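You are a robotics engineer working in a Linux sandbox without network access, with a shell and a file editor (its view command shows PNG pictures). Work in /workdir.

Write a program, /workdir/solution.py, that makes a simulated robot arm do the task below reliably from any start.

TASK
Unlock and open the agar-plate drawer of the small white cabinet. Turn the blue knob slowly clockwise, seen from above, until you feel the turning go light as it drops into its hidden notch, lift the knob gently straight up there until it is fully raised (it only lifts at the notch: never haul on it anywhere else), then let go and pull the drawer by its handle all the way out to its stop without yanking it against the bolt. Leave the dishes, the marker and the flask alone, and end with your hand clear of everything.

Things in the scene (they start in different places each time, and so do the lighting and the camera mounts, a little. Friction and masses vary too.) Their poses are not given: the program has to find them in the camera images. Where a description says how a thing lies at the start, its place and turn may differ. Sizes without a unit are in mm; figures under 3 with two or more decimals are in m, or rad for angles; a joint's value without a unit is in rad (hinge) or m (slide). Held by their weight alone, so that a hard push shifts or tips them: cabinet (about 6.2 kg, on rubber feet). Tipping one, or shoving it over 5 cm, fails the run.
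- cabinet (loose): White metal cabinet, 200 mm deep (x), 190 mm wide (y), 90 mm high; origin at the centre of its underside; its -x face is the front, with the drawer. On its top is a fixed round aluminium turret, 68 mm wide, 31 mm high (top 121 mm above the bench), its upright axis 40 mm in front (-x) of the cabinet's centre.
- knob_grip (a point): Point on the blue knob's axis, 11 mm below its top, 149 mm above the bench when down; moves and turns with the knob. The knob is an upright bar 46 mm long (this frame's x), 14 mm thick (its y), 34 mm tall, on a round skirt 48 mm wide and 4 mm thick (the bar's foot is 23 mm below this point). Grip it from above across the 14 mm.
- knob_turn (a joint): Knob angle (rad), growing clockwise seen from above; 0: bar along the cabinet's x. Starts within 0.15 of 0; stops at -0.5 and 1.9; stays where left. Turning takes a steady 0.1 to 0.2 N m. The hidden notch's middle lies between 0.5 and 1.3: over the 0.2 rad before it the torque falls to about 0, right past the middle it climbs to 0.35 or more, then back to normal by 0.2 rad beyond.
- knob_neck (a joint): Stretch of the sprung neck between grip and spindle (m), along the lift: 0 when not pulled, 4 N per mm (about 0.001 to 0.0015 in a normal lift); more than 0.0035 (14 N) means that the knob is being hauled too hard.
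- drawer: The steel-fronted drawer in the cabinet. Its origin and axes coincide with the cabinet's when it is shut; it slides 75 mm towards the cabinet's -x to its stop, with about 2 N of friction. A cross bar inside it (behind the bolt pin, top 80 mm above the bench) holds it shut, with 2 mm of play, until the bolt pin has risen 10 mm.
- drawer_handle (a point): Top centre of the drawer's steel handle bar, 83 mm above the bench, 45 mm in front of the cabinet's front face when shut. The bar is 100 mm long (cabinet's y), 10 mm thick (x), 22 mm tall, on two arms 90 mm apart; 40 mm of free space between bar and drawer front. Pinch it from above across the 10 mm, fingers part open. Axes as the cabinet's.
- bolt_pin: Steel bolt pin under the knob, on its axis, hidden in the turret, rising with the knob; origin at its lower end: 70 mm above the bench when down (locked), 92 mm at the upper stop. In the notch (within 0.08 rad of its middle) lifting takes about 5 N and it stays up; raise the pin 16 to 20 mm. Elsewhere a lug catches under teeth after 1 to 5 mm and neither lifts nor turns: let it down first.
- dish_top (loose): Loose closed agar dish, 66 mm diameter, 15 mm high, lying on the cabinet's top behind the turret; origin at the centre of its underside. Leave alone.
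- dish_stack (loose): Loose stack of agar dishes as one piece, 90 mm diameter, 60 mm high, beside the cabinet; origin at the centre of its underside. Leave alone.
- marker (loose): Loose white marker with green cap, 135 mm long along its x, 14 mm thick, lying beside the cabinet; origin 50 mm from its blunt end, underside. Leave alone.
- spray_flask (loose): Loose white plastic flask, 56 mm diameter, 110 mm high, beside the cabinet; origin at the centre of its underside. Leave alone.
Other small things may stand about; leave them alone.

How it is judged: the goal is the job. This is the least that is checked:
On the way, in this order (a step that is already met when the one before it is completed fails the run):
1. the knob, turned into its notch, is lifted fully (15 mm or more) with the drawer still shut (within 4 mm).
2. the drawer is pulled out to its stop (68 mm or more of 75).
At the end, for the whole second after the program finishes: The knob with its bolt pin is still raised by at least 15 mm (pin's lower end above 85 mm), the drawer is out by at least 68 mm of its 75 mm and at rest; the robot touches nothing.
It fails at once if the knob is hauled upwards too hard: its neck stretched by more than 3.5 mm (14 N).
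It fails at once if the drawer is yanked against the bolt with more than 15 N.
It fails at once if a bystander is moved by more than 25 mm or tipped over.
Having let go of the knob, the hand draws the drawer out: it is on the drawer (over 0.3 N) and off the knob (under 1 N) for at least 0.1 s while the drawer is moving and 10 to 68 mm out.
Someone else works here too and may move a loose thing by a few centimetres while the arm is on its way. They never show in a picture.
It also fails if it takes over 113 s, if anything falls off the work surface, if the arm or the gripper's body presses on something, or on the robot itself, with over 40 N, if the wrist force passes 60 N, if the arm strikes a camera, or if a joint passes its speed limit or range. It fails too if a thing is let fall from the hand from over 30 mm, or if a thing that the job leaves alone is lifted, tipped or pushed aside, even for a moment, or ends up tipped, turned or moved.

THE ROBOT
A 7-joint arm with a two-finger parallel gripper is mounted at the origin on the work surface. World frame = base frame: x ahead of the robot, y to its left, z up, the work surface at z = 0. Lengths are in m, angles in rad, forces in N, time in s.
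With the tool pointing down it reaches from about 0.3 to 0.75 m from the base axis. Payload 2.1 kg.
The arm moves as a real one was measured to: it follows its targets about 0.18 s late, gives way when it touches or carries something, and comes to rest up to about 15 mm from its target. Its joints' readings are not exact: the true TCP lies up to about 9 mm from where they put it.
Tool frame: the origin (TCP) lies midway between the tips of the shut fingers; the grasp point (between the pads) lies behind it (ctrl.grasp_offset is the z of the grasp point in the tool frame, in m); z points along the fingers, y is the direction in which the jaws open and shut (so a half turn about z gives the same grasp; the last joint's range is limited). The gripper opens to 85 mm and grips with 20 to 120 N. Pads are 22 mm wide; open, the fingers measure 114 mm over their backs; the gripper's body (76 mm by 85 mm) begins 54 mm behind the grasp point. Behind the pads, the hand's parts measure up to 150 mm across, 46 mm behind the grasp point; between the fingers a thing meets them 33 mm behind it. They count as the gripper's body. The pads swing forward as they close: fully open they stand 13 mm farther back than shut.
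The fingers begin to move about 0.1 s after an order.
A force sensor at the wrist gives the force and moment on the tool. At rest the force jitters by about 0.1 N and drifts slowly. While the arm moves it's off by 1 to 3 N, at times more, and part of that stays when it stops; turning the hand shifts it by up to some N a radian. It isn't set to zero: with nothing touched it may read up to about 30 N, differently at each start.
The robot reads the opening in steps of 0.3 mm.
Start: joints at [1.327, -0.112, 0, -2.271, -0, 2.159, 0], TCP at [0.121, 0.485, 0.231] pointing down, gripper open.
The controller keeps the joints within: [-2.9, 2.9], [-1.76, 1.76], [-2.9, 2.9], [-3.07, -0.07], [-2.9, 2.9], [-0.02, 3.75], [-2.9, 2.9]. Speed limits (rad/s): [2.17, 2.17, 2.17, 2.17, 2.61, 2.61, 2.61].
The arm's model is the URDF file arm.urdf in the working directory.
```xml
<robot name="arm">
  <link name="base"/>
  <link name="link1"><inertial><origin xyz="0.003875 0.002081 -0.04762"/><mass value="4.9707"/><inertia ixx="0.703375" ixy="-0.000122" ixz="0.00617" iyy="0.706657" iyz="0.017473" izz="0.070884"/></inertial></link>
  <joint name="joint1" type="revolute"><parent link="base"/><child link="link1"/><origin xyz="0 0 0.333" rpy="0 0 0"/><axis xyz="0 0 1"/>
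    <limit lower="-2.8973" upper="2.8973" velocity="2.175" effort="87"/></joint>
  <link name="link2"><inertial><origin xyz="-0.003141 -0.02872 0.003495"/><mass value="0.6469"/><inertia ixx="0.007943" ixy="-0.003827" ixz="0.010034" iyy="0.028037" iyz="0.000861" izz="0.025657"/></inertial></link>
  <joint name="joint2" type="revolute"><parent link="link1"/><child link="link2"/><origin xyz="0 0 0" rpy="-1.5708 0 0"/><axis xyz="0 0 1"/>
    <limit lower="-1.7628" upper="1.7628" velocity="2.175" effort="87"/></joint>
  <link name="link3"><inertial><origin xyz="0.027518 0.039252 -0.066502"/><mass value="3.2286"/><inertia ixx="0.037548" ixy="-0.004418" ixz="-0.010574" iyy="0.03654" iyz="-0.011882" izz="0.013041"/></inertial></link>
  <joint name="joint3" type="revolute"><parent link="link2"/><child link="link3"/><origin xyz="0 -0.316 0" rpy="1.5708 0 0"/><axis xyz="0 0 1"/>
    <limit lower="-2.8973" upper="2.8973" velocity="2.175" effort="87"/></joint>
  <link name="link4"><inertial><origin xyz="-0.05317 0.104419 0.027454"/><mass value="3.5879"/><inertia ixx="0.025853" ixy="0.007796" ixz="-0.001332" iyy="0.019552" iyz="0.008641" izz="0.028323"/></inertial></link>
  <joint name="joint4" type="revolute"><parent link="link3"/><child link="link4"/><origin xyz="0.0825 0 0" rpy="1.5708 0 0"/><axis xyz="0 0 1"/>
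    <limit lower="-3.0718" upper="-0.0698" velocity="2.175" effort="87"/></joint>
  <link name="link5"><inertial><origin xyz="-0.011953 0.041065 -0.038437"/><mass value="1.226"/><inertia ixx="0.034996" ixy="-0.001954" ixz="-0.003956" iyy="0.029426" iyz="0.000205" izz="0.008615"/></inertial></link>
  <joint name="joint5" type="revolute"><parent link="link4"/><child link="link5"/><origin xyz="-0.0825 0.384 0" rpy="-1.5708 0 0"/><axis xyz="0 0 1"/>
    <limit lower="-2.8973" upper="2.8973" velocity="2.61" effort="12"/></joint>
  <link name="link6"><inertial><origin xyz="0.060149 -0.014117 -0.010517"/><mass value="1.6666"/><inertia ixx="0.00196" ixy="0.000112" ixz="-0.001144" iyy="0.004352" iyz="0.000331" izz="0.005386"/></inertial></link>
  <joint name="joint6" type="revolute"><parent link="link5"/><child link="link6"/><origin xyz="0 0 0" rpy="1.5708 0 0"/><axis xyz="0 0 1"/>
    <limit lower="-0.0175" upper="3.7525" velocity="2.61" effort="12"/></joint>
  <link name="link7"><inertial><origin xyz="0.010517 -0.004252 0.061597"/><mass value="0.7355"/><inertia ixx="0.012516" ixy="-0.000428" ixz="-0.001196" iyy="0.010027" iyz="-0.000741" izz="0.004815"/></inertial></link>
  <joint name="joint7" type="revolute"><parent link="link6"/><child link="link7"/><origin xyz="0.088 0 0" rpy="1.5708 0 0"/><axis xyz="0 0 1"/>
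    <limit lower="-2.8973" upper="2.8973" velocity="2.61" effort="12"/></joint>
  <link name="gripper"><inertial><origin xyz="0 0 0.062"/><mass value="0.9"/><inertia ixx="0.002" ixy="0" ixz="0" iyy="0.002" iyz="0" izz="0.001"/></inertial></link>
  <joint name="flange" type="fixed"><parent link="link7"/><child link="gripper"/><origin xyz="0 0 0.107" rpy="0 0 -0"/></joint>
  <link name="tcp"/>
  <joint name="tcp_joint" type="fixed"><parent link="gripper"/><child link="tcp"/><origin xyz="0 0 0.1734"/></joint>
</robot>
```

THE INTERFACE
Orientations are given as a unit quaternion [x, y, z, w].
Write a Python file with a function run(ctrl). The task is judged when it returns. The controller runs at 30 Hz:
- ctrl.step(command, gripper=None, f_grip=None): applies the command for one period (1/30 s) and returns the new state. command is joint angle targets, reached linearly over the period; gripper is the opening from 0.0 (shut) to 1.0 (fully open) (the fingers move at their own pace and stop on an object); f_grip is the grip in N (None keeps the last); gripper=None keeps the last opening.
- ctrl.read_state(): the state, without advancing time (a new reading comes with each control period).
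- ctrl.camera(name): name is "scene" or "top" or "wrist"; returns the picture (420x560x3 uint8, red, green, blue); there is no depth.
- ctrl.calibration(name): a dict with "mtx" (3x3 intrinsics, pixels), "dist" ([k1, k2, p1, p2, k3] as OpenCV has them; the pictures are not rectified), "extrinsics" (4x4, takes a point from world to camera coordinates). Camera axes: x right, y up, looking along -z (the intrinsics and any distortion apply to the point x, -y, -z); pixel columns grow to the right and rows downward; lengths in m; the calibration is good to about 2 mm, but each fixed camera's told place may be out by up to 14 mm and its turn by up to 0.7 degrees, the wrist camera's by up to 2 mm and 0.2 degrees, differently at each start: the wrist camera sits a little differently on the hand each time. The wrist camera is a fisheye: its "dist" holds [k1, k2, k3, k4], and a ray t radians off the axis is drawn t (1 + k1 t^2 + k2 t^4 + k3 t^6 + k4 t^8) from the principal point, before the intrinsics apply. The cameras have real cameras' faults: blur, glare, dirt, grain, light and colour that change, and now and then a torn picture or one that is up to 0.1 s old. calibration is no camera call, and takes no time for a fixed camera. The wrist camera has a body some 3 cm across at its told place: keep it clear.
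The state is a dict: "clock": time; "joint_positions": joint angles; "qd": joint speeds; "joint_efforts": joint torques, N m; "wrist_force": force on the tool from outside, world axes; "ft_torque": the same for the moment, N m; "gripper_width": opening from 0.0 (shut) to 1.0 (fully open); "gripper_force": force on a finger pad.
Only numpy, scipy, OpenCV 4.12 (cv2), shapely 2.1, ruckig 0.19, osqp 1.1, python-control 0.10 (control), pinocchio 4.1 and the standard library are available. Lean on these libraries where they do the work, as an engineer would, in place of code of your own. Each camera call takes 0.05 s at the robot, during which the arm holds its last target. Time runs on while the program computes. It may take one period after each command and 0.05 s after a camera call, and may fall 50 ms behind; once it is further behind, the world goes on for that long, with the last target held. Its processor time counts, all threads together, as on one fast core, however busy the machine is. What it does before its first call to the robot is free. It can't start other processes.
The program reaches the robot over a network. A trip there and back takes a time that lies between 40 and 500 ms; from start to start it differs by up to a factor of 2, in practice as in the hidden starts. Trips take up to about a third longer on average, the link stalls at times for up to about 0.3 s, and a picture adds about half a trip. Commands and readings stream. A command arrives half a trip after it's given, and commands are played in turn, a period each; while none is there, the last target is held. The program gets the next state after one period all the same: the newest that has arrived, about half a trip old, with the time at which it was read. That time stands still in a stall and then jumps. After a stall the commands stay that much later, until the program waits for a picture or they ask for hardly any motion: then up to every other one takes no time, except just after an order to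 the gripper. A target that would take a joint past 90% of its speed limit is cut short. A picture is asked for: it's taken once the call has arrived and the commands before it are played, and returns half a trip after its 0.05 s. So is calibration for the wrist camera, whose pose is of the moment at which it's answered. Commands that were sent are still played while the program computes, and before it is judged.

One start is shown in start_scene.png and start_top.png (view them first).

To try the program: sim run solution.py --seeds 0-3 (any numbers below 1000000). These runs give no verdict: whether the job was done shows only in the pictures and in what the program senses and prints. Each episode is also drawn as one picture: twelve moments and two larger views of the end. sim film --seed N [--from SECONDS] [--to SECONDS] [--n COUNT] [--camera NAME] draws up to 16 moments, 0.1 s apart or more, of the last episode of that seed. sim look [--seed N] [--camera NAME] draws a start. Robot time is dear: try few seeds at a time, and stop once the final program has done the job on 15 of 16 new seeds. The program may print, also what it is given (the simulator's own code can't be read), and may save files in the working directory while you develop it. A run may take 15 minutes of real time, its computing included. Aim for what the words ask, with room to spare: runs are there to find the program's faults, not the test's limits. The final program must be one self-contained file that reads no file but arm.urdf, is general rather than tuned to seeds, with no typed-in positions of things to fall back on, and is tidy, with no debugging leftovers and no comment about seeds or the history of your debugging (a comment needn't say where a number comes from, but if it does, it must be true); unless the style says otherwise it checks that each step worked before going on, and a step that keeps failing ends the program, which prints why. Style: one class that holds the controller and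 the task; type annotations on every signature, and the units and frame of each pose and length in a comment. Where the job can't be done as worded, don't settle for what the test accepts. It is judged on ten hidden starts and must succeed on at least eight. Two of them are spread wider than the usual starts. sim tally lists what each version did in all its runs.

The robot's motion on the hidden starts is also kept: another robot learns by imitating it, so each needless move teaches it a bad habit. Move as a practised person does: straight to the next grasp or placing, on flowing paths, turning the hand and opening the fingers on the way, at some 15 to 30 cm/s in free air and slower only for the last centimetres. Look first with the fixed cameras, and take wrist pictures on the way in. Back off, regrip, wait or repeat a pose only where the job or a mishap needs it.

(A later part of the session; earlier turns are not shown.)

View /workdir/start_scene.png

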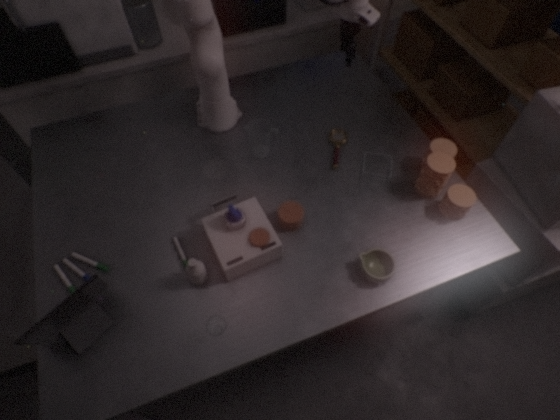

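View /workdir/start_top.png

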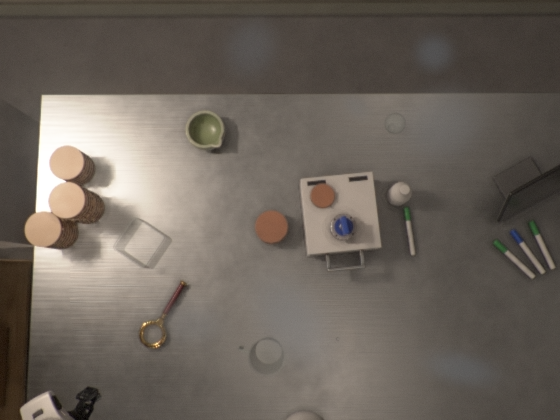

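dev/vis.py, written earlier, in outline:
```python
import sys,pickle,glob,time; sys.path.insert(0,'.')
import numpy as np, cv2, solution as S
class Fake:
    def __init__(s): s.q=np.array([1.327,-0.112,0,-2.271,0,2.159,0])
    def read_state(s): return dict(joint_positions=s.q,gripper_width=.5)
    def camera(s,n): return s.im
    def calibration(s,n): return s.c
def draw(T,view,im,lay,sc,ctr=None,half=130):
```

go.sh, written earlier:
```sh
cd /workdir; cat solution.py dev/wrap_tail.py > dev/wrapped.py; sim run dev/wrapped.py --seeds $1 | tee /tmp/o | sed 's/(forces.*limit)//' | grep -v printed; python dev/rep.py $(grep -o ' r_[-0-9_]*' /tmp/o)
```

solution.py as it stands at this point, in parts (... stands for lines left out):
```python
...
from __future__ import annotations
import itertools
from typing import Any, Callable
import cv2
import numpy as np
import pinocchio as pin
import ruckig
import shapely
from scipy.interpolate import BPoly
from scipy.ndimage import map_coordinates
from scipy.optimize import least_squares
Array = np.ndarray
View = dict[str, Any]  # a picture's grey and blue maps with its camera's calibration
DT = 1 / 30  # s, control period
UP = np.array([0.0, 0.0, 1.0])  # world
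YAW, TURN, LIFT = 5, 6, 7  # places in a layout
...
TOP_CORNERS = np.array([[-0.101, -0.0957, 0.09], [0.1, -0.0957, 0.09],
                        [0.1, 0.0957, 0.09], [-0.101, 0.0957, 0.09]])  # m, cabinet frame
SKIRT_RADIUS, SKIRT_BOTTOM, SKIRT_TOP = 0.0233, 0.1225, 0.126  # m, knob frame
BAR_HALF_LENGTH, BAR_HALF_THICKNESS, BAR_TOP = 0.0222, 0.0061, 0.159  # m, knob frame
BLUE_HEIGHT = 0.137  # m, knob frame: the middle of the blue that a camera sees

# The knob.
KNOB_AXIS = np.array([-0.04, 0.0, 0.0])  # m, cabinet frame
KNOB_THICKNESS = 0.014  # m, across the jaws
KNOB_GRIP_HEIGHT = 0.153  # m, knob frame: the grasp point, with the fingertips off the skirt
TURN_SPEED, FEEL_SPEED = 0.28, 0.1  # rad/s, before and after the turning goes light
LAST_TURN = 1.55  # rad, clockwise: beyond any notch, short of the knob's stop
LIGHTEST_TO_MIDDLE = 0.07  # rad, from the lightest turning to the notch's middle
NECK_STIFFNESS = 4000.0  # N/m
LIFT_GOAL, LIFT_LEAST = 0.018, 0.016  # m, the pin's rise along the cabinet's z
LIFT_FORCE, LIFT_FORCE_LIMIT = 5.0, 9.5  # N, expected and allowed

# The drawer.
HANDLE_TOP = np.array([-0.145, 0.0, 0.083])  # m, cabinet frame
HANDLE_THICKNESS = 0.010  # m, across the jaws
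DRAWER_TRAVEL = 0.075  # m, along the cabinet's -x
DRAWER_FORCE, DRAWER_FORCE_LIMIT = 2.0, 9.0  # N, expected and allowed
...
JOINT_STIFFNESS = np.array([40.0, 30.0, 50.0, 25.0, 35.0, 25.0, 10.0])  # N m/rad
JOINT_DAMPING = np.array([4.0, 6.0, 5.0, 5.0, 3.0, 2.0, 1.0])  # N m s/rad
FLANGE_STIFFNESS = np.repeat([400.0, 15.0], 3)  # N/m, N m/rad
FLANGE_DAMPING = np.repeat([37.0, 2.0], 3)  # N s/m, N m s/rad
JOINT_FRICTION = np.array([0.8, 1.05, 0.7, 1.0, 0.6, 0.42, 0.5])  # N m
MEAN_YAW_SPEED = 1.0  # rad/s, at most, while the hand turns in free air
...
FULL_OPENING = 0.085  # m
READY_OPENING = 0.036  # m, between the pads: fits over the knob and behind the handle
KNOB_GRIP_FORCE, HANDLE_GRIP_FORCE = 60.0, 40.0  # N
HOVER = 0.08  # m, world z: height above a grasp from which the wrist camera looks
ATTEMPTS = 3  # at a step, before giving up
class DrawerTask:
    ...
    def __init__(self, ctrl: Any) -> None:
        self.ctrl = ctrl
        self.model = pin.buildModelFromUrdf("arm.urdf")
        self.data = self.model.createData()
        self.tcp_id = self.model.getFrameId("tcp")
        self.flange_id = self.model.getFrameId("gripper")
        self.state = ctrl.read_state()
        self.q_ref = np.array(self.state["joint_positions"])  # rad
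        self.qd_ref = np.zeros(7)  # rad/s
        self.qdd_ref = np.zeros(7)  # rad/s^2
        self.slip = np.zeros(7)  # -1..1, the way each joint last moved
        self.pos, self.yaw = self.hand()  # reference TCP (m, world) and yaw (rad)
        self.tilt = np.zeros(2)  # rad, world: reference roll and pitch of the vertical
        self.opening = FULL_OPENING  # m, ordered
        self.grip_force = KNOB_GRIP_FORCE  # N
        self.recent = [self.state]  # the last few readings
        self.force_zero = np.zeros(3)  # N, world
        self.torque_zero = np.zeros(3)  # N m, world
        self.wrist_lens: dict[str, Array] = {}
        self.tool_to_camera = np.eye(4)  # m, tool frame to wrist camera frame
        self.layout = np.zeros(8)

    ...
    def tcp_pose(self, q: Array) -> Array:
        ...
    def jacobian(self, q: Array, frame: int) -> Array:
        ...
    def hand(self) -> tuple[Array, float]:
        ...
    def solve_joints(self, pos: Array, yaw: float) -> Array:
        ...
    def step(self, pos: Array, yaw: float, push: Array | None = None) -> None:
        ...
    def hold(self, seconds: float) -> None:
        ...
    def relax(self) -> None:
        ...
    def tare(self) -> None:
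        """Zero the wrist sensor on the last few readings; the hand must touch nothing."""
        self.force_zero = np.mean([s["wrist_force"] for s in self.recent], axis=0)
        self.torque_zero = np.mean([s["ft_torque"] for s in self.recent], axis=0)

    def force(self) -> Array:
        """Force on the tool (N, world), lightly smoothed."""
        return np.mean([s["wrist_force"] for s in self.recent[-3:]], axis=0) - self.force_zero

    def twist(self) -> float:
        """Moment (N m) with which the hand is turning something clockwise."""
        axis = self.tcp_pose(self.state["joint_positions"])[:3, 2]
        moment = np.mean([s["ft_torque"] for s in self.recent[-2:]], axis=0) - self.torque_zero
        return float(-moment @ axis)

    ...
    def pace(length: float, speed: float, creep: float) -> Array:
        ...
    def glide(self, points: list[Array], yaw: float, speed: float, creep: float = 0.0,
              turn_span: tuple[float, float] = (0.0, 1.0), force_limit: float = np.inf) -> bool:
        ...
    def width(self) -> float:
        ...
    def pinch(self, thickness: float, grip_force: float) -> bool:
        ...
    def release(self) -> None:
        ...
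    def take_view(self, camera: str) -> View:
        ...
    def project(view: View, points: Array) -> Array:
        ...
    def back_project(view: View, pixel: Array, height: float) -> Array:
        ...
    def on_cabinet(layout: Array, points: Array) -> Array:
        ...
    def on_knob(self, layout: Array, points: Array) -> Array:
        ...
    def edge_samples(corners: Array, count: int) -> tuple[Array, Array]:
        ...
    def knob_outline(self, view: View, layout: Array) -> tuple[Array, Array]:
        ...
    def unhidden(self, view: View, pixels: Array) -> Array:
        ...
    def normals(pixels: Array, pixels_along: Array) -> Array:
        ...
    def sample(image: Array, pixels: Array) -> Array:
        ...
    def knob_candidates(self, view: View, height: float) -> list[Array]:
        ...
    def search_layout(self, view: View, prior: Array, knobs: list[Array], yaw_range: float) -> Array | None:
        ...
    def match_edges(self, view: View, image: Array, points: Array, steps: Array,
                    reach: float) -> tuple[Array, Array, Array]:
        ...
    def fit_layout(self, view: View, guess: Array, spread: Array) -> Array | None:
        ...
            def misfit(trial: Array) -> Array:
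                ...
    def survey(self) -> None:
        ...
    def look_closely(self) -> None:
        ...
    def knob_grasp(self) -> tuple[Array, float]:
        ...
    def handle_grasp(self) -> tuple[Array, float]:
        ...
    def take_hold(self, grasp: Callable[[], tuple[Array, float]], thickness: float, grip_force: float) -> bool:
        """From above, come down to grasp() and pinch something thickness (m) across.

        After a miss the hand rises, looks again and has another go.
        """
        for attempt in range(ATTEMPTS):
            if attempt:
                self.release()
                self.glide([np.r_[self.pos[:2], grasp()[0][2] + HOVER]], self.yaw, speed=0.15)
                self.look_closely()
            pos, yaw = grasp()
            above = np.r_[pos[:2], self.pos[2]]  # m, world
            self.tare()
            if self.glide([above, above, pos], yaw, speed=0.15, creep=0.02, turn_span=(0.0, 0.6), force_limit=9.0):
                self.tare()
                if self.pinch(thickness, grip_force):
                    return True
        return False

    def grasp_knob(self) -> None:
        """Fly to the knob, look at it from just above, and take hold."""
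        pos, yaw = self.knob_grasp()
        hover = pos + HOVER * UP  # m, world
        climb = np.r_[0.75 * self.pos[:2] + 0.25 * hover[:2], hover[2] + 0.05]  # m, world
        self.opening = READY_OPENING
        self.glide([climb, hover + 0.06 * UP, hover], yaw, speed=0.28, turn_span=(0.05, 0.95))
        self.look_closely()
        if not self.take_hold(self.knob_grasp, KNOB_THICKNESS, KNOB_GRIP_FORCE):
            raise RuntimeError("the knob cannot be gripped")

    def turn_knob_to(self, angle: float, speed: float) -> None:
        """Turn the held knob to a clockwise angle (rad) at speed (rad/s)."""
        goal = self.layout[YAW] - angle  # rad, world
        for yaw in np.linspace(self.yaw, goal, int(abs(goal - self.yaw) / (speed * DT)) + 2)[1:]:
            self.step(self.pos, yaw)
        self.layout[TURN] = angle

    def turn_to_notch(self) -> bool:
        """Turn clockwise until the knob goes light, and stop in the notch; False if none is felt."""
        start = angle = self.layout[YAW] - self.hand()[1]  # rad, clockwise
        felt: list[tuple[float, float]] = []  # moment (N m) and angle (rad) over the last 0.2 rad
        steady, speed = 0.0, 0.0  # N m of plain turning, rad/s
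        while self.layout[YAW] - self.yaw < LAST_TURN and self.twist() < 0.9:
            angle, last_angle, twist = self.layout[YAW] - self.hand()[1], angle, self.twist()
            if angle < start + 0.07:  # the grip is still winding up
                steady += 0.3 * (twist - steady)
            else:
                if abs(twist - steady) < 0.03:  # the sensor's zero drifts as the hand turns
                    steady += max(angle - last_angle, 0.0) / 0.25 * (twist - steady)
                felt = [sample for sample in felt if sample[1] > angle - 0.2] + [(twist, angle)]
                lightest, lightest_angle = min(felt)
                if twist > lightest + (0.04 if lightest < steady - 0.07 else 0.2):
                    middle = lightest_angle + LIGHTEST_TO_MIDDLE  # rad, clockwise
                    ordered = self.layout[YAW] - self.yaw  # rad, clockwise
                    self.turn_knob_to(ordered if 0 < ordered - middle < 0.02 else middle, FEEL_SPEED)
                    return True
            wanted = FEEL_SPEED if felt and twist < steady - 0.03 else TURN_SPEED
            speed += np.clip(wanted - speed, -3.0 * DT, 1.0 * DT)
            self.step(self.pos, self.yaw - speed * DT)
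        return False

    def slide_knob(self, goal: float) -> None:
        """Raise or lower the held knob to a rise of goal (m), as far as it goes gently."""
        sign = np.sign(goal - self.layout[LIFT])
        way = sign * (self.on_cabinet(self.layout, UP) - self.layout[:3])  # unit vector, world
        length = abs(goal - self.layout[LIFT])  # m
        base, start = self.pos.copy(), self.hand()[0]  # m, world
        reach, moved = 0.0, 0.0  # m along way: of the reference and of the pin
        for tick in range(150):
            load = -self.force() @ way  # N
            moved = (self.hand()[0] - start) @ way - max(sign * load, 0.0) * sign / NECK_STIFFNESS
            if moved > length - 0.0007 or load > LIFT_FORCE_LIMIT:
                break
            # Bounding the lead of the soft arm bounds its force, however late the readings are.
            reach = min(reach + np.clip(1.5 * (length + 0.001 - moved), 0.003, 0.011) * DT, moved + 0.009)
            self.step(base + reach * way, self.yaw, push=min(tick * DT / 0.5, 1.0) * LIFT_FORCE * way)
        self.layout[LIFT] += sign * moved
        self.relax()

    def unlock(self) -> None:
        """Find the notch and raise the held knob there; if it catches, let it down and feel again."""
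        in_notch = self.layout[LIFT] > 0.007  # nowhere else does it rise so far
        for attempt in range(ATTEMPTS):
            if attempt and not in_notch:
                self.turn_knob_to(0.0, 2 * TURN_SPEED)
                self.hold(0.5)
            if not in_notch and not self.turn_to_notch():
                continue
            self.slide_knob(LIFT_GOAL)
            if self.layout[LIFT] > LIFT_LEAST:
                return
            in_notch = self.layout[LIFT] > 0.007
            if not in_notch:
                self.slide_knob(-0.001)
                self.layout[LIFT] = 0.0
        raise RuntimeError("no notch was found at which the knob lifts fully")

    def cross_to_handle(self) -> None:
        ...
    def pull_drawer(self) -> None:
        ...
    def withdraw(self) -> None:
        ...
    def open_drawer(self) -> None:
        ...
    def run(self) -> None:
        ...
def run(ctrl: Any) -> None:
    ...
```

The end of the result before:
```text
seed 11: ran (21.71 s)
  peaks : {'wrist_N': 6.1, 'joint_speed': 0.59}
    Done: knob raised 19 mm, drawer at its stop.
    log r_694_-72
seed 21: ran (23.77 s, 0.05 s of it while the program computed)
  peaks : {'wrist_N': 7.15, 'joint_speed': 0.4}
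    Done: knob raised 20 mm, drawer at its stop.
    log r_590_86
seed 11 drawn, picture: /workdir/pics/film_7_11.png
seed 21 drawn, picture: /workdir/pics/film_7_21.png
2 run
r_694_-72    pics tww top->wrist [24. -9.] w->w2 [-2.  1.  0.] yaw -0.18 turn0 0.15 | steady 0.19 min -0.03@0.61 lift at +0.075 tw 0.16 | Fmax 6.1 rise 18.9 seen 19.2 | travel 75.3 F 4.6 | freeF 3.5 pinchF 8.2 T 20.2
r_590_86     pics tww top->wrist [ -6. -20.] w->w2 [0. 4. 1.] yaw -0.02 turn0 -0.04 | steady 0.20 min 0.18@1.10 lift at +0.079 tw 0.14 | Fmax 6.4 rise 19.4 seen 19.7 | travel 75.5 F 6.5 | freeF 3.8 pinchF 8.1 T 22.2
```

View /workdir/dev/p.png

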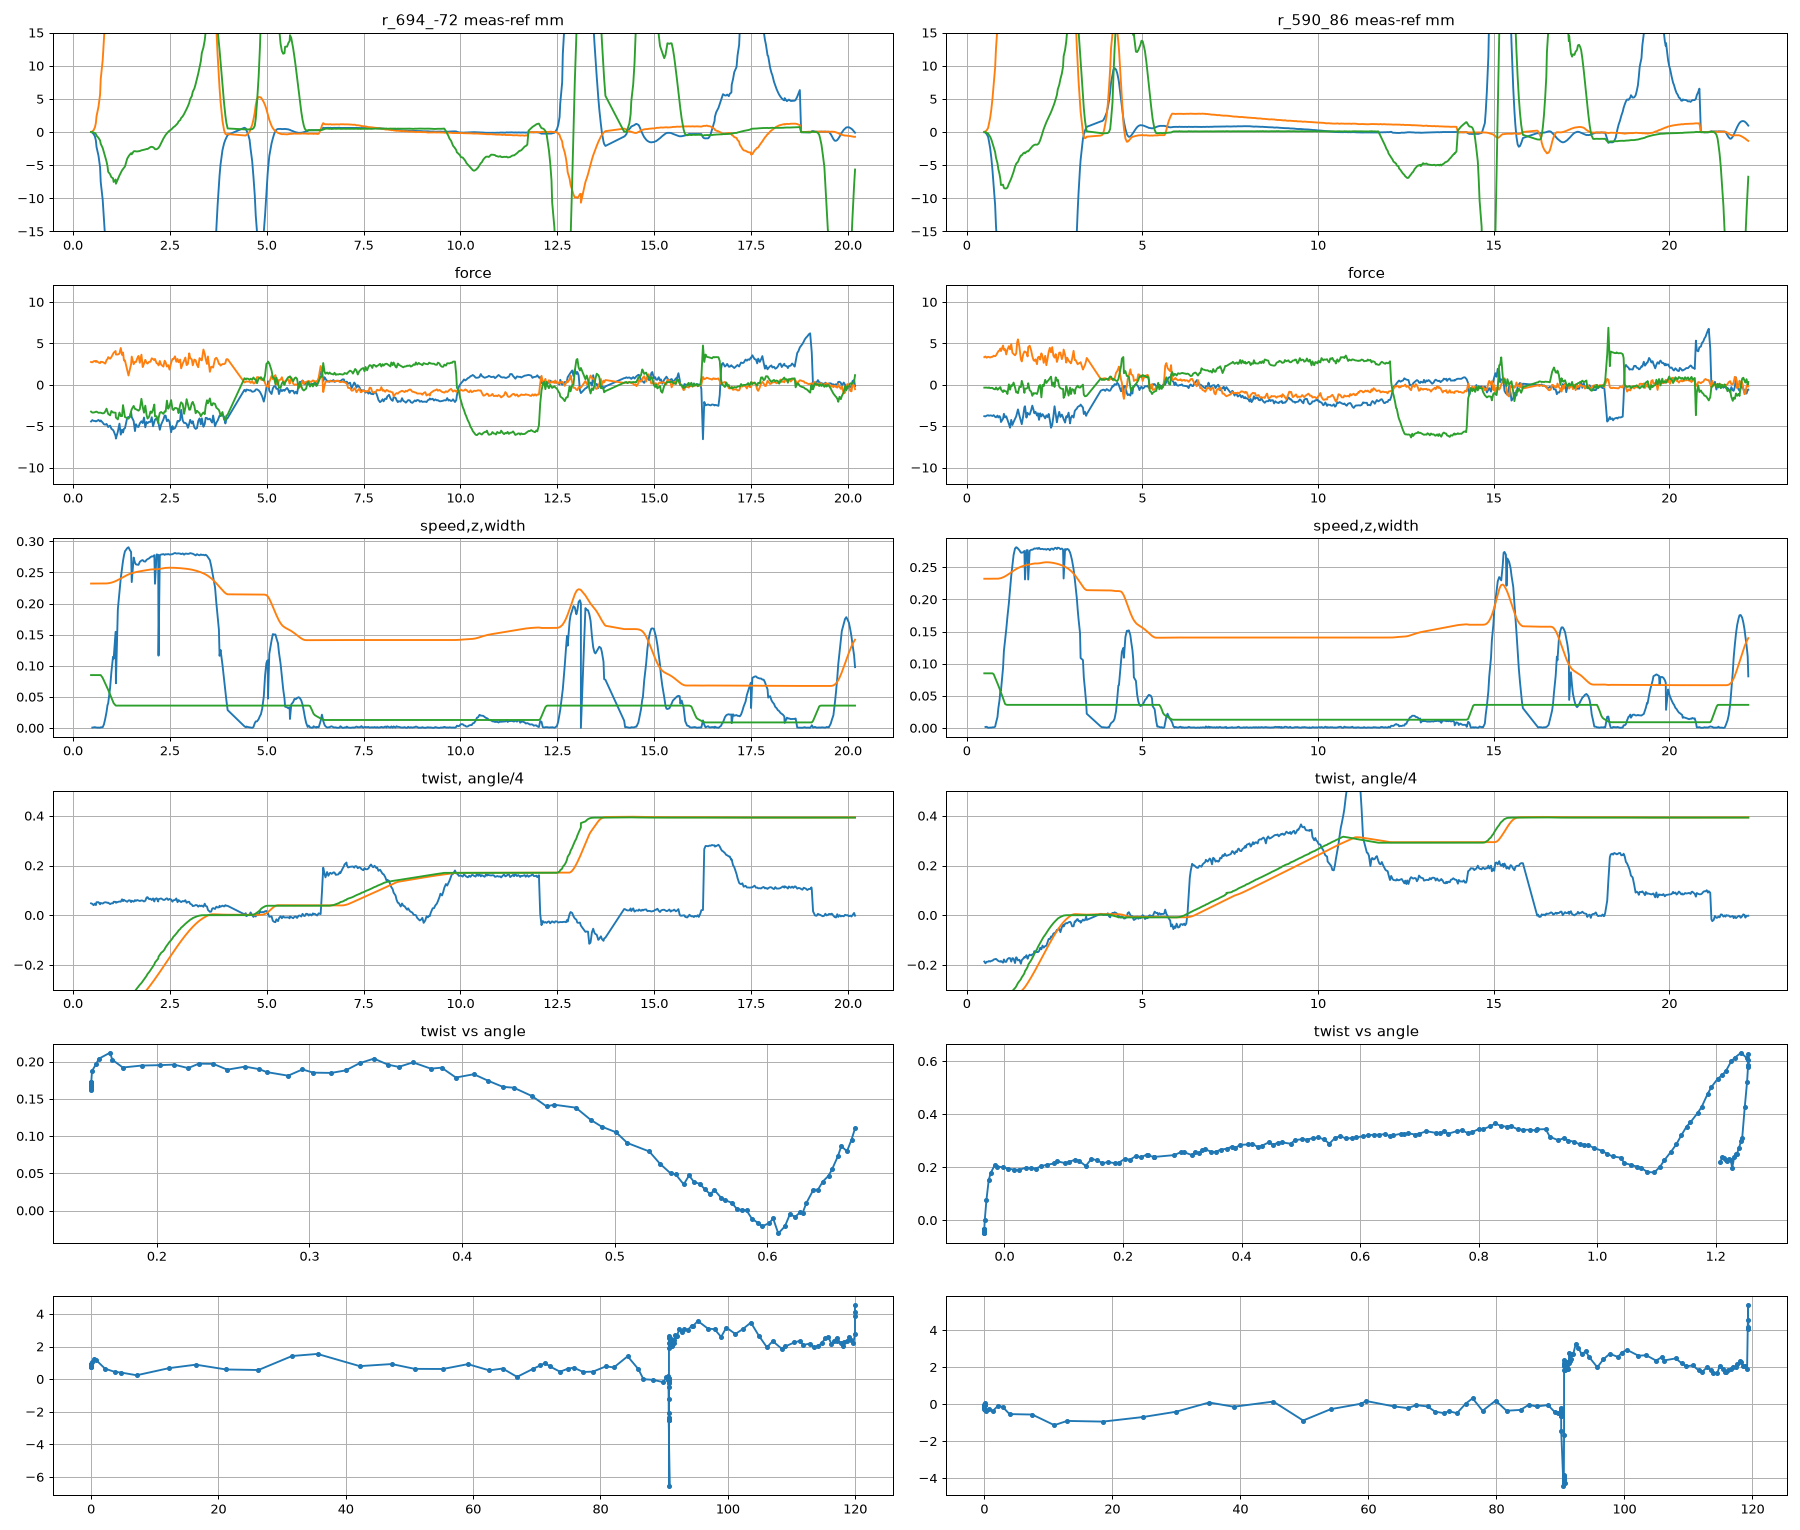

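```bash
cd /workdir; python - <<'E'
s=open('solution.py').read()
def rep(a,b):
    global s
    assert s.count(a)==1,a
    s=s.replace(a,b)
rep('''        self.force_zero = np.zeros(3)  # N, world
        self.torque_zero = np.zeros(3)  # N m, world
''','''        self.force_zero = np.array(self.state["wrist_force"])  # N, world
        self.torque_zero = np.array(self.state["ft_torque"])  # N m, world
        self.zero_yaw = self.yaw  # rad, world: the hand's yaw when the sensor was zeroed
        self.twist_drift = 0.0  # N m of false twist per rad that the hand turns
''')
rep('''for s in self.recent], axis=0)

    def force''','''for s in self.recent], axis=0)
        self.zero_yaw = self.hand()[1]

    def learn_drift(self) -> None:
        """If the free hand has turned far since the sensor was zeroed, note how its zero moved."""
        turned = self.hand()[1] - self.zero_yaw  # rad
        if abs(turned) > 0.5 and self.twist_drift == 0.0:
            self.twist_drift = self.twist() / turned

    def force''')
rep("for s in self.recent[-2:]], axis=0) - self.torque_zero\n        return float(-moment @ axis)","for s in self.recent[-3:]], axis=0) - self.torque_zero\n        return float(-moment @ axis - self.twist_drift * (self.hand()[1] - self.zero_yaw))")
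rep('''        self.look_closely()
        if not self.take_hold(self.knob_grasp''','''        self.look_closely()
        self.learn_drift()
        if not self.take_hold(self.knob_grasp''')
a=s.index("    def turn_to_notch("); b=s.index("    def slide_knob(")
s=s[:a]+'''    def turn_to_notch(self) -> bool:
        """Turn clockwise until the knob goes light, and stop in the notch; False if none is felt."""
        wound_up = self.layout[YAW] - self.hand()[1] + 0.04  # rad, clockwise: the grip's slack is out
        felt = np.empty((0, 2))  # angle (rad, clockwise) and twist (N m) over the last 0.3 rad
        speed = 0.0  # rad/s
        while self.layout[YAW] - self.yaw < LAST_TURN and self.twist() < JAM_TWIST:
            angle, twist, light = self.layout[YAW] - self.hand()[1], self.twist(), False
            if angle > wound_up:
                felt = np.vstack([felt[felt[:, 0] > angle - 0.3], [angle, twist]])
                lightest = np.argmin(felt[:, 1])
                fall, climb = felt[:lightest + 1, 1].max() - felt[lightest, 1], twist - felt[lightest, 1]  # N m
                if (fall > 0.07 and climb > 0.035) or climb > 0.2:
                    middle = felt[lightest, 0] + LIGHTEST_TO_MIDDLE  # rad, clockwise
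                    ordered = self.layout[YAW] - self.yaw  # rad, clockwise
                    self.turn_knob_to(ordered if 0 < ordered - middle < 0.025 else middle, FEEL_SPEED)
                    return True
                light = fall > 0.04 and twist < felt[:, 1].max() - 0.03
            speed += np.clip((FEEL_SPEED if light else TURN_SPEED) - speed, -3.0 * DT, 1.0 * DT)
            self.step(self.pos, self.yaw - speed * DT)
        return False

'''+s[b:]
rep("LIGHTEST_TO_MIDDLE = 0.07  # rad, from the lightest turning to the notch's middle\n","LIGHTEST_TO_MIDDLE = 0.065  # rad, from the lightest turning to the notch's middle\nJAM_TWIST = 0.9  # N m, more than any notch takes\n")
rep("moved > length - 0.0007","moved > length - 0.0012")
rep("1.5 * (length + 0.001 - moved)","1.5 * (length - moved)")
rep("self.slide_knob(-0.001)","self.slide_knob(-0.002)")
open('solution.py','w').write(s)
E
sh dev/go.sh 21,23,13,14; python dev/plot.py $(grep -o ' r_[-0-9_]*' /tmp/o | tail -3); ls pics | tail -5
```

View /workdir/dev/p.png

```text
seed 21: ran (23.01 s)
  peaks : {'wrist_N': 7.1, 'joint_speed': 0.4}
    Done: knob raised 19 mm, drawer at its stop.
    log r_589_86
seed 23: ran (27.99 s)
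  peaks : {'wrist_N': 8.04, 'joint_speed': 0.54}
    Done: knob raised 18 mm, drawer at its stop.
    log r_580_113
seed 13: ran (24.64 s)
  peaks : {'wrist_N': 7.29, 'joint_speed': 0.5}
    Done: knob raised 21 mm, drawer at its stop.
    log r_723_-21
seed 14: ran (23.4 s, 0.05 s of it while the program computed)
  peaks : {'wrist_N': 6.33, 'joint_speed': 0.38}
    Done: knob raised 26 mm, drawer at its stop.
    log r_594_-125
seed 13 drawn, picture: /workdir/pics/film_11_13.png
seed 14 drawn, picture: /workdir/pics/film_11_14.png
seed 21 drawn, picture: /workdir/pics/film_11_21.png
seed 23 drawn, picture: /workdir/pics/film_11_23.png
4 run
r_589_86     pics tww top->wrist [ -6. -20.] w->w2 [0. 4. 1.] yaw -0.02 turn0 -0.04 | steady 0.21 min 0.16@1.08 lift at +0.070 tw 0.33 | Fmax 6.4 rise 18.4 seen 18.6 | travel 75.5 F 7.2 | freeF 3.6 pinchF 8.1 T 21.5
r_580_113    pics tww top->wrist [9. 3.] w->w2 [-7.  5.  1.] yaw -0.15 turn0 -0.13 | steady 0.22 min -0.07@0.97 lift at +0.070 tw 0.08 | Fmax 6.7 rise 19.5 seen 17.8 | travel 75.6 F 8.0 | freeF 3.7 pinchF 8.5 T 26.4
r_723_-21    pics tww top->wrist [ -7. -18.] w->w2 [ 0.  3. -0.] yaw -0.09 turn0 -0.05 | steady 0.21 min 0.20@0.01 lift at +1.084 tw 0.01 | Fmax 6.0 rise 19.1 seen 20.9 | travel 75.3 F 6.3 | freeF 5.3 pinchF 9.6 T 22.9
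r_594_-125   pics tww top->wrist [  8. -22.] w->w2 [-1.  3. -9.] yaw 0.15 turn0 0.01 | steady 0.21 min 0.08@1.16 lift at +0.066 tw 0.24 | Fmax 5.9 rise 17.5 seen 25.7 | travel 75.3 F 7.4 | freeF 4.7 pinchF 8.6 T 21.9
look_5.png
look_6.png
look_7.png
look_8.png
look_9.png
```

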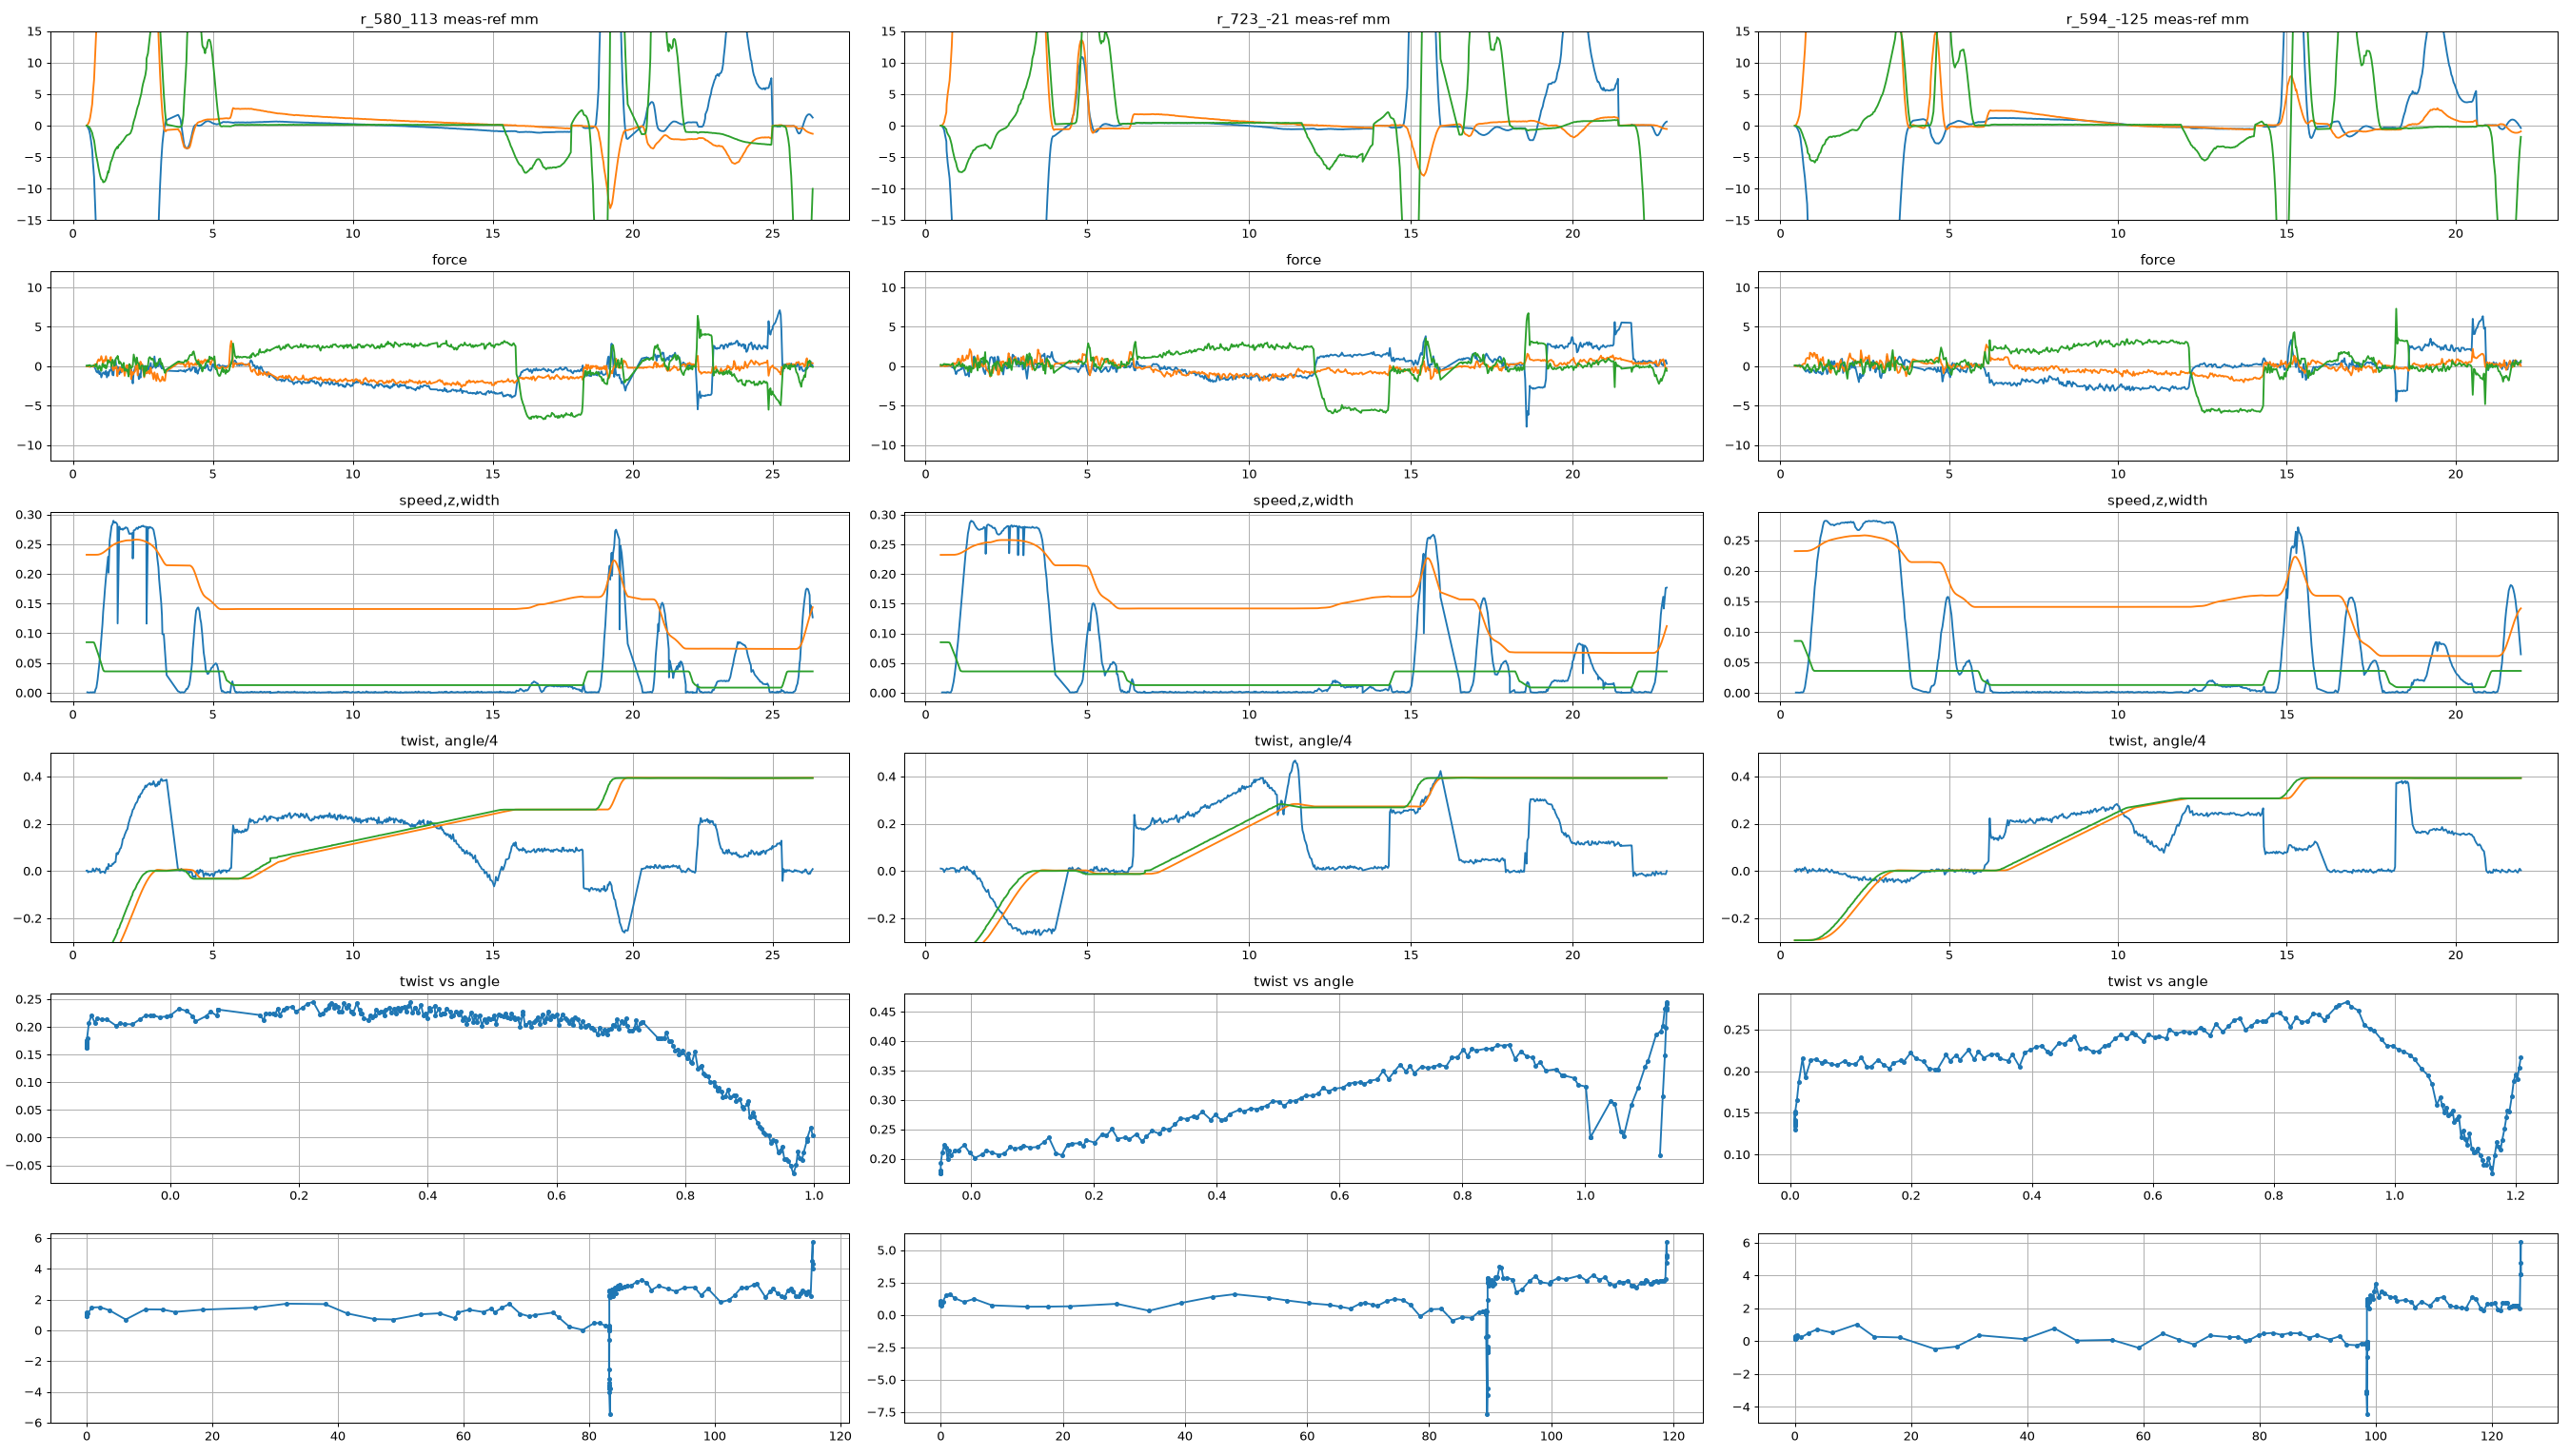

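```bash
cd /workdir; cat > dev/vis2.py <<'E'
import sys; sys.path.insert(0,'dev')
from vis import *
f=Fake(); f.read_state=lambda: dict(joint_positions=f.q,gripper_width=.5,wrist_force=np.zeros(3),ft_torque=np.zeros(3)); T=S.DrawerTask(f); T.hold=lambda s:None; out=[]
for n in sys.argv[1:]:
    L=pickle.load(open(f'dev/data/{n}.pkl','rb')); c,s=L['cal']['wrist']
    T.wrist_lens=dict(mtx=c['mtx'],dist=c['dist']); T.tool_to_camera=c['extrinsics']@T.tcp_pose(s['joint_positions']); T.seen_closely=False
    for name,im,s,lay,i in L['pics']:
        if name!='wrist': continue
        f.im,f.q=im,s['joint_positions']; T.layout=lay.copy()
        try: T.look_closely(); r=T.layout
        except RuntimeError: r=None
        print(n,r,None if r is None else 1000*(r-lay)[[0,1,2,7]],'qd',abs(s['qd']).max().round(3)); out.append(draw(T,T.take_view('wrist'),im,r,2))
cv2.imwrite('dev/z.png',tile(out,4))
E
python dev/vis2.py r_580_113 r_594_-125 r_723_-21 r_589_86
```

View /workdir/dev/z.png

View /workdir/pics/film_11_23.png

```text
r_580_113 [ 0.5875  0.1084  0.0073 -0.0096 -0.0205 -0.1486 -0.133  -0.    ] [ 8.7454  2.5784  7.2984 -0.0066] qd 0.004
r_580_113 [ 0.5809  0.113   0.0081  0.0037  0.0195 -0.1506  1.0395  0.0178] [-6.5601  4.6465  0.7688  0.9465] qd 0.004
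r_594_-125 [ 0.5954 -0.1284  0.0068 -0.0204 -0.0101  0.1488  0.0053  0.    ] [  7.7455 -21.5857   6.7575   0.0006] qd 0.005
r_594_-125 [ 0.5943 -0.1255 -0.0019 -0.01   -0.0093  0.149   1.2066  0.0257] [-1.118   2.8798 -8.6214  8.7961] qd 0.003
r_723_-21 [ 0.7228 -0.0243  0.0083 -0.0158 -0.027  -0.0926 -0.054   0.    ] [ -7.3442 -18.255    8.3338   0.001 ] qd 0.002
r_723_-21 [ 0.7231 -0.0216  0.0081 -0.0159 -0.0269 -0.0886  1.0919  0.0209] [ 0.3214  2.7117 -0.2546  3.9434] qd 0.004
r_589_86 [ 0.5898  0.0826  0.007  -0.0085 -0.0182 -0.0216 -0.0395  0.    ] [ -5.9361 -20.3433   7.0481   0.0025] qd 0.005
r_589_86 [ 0.5899  0.087   0.0077 -0.0114 -0.0225 -0.0165  1.1426  0.0186] [0.1014 4.378  0.6526 1.7423] qd 0.005
```

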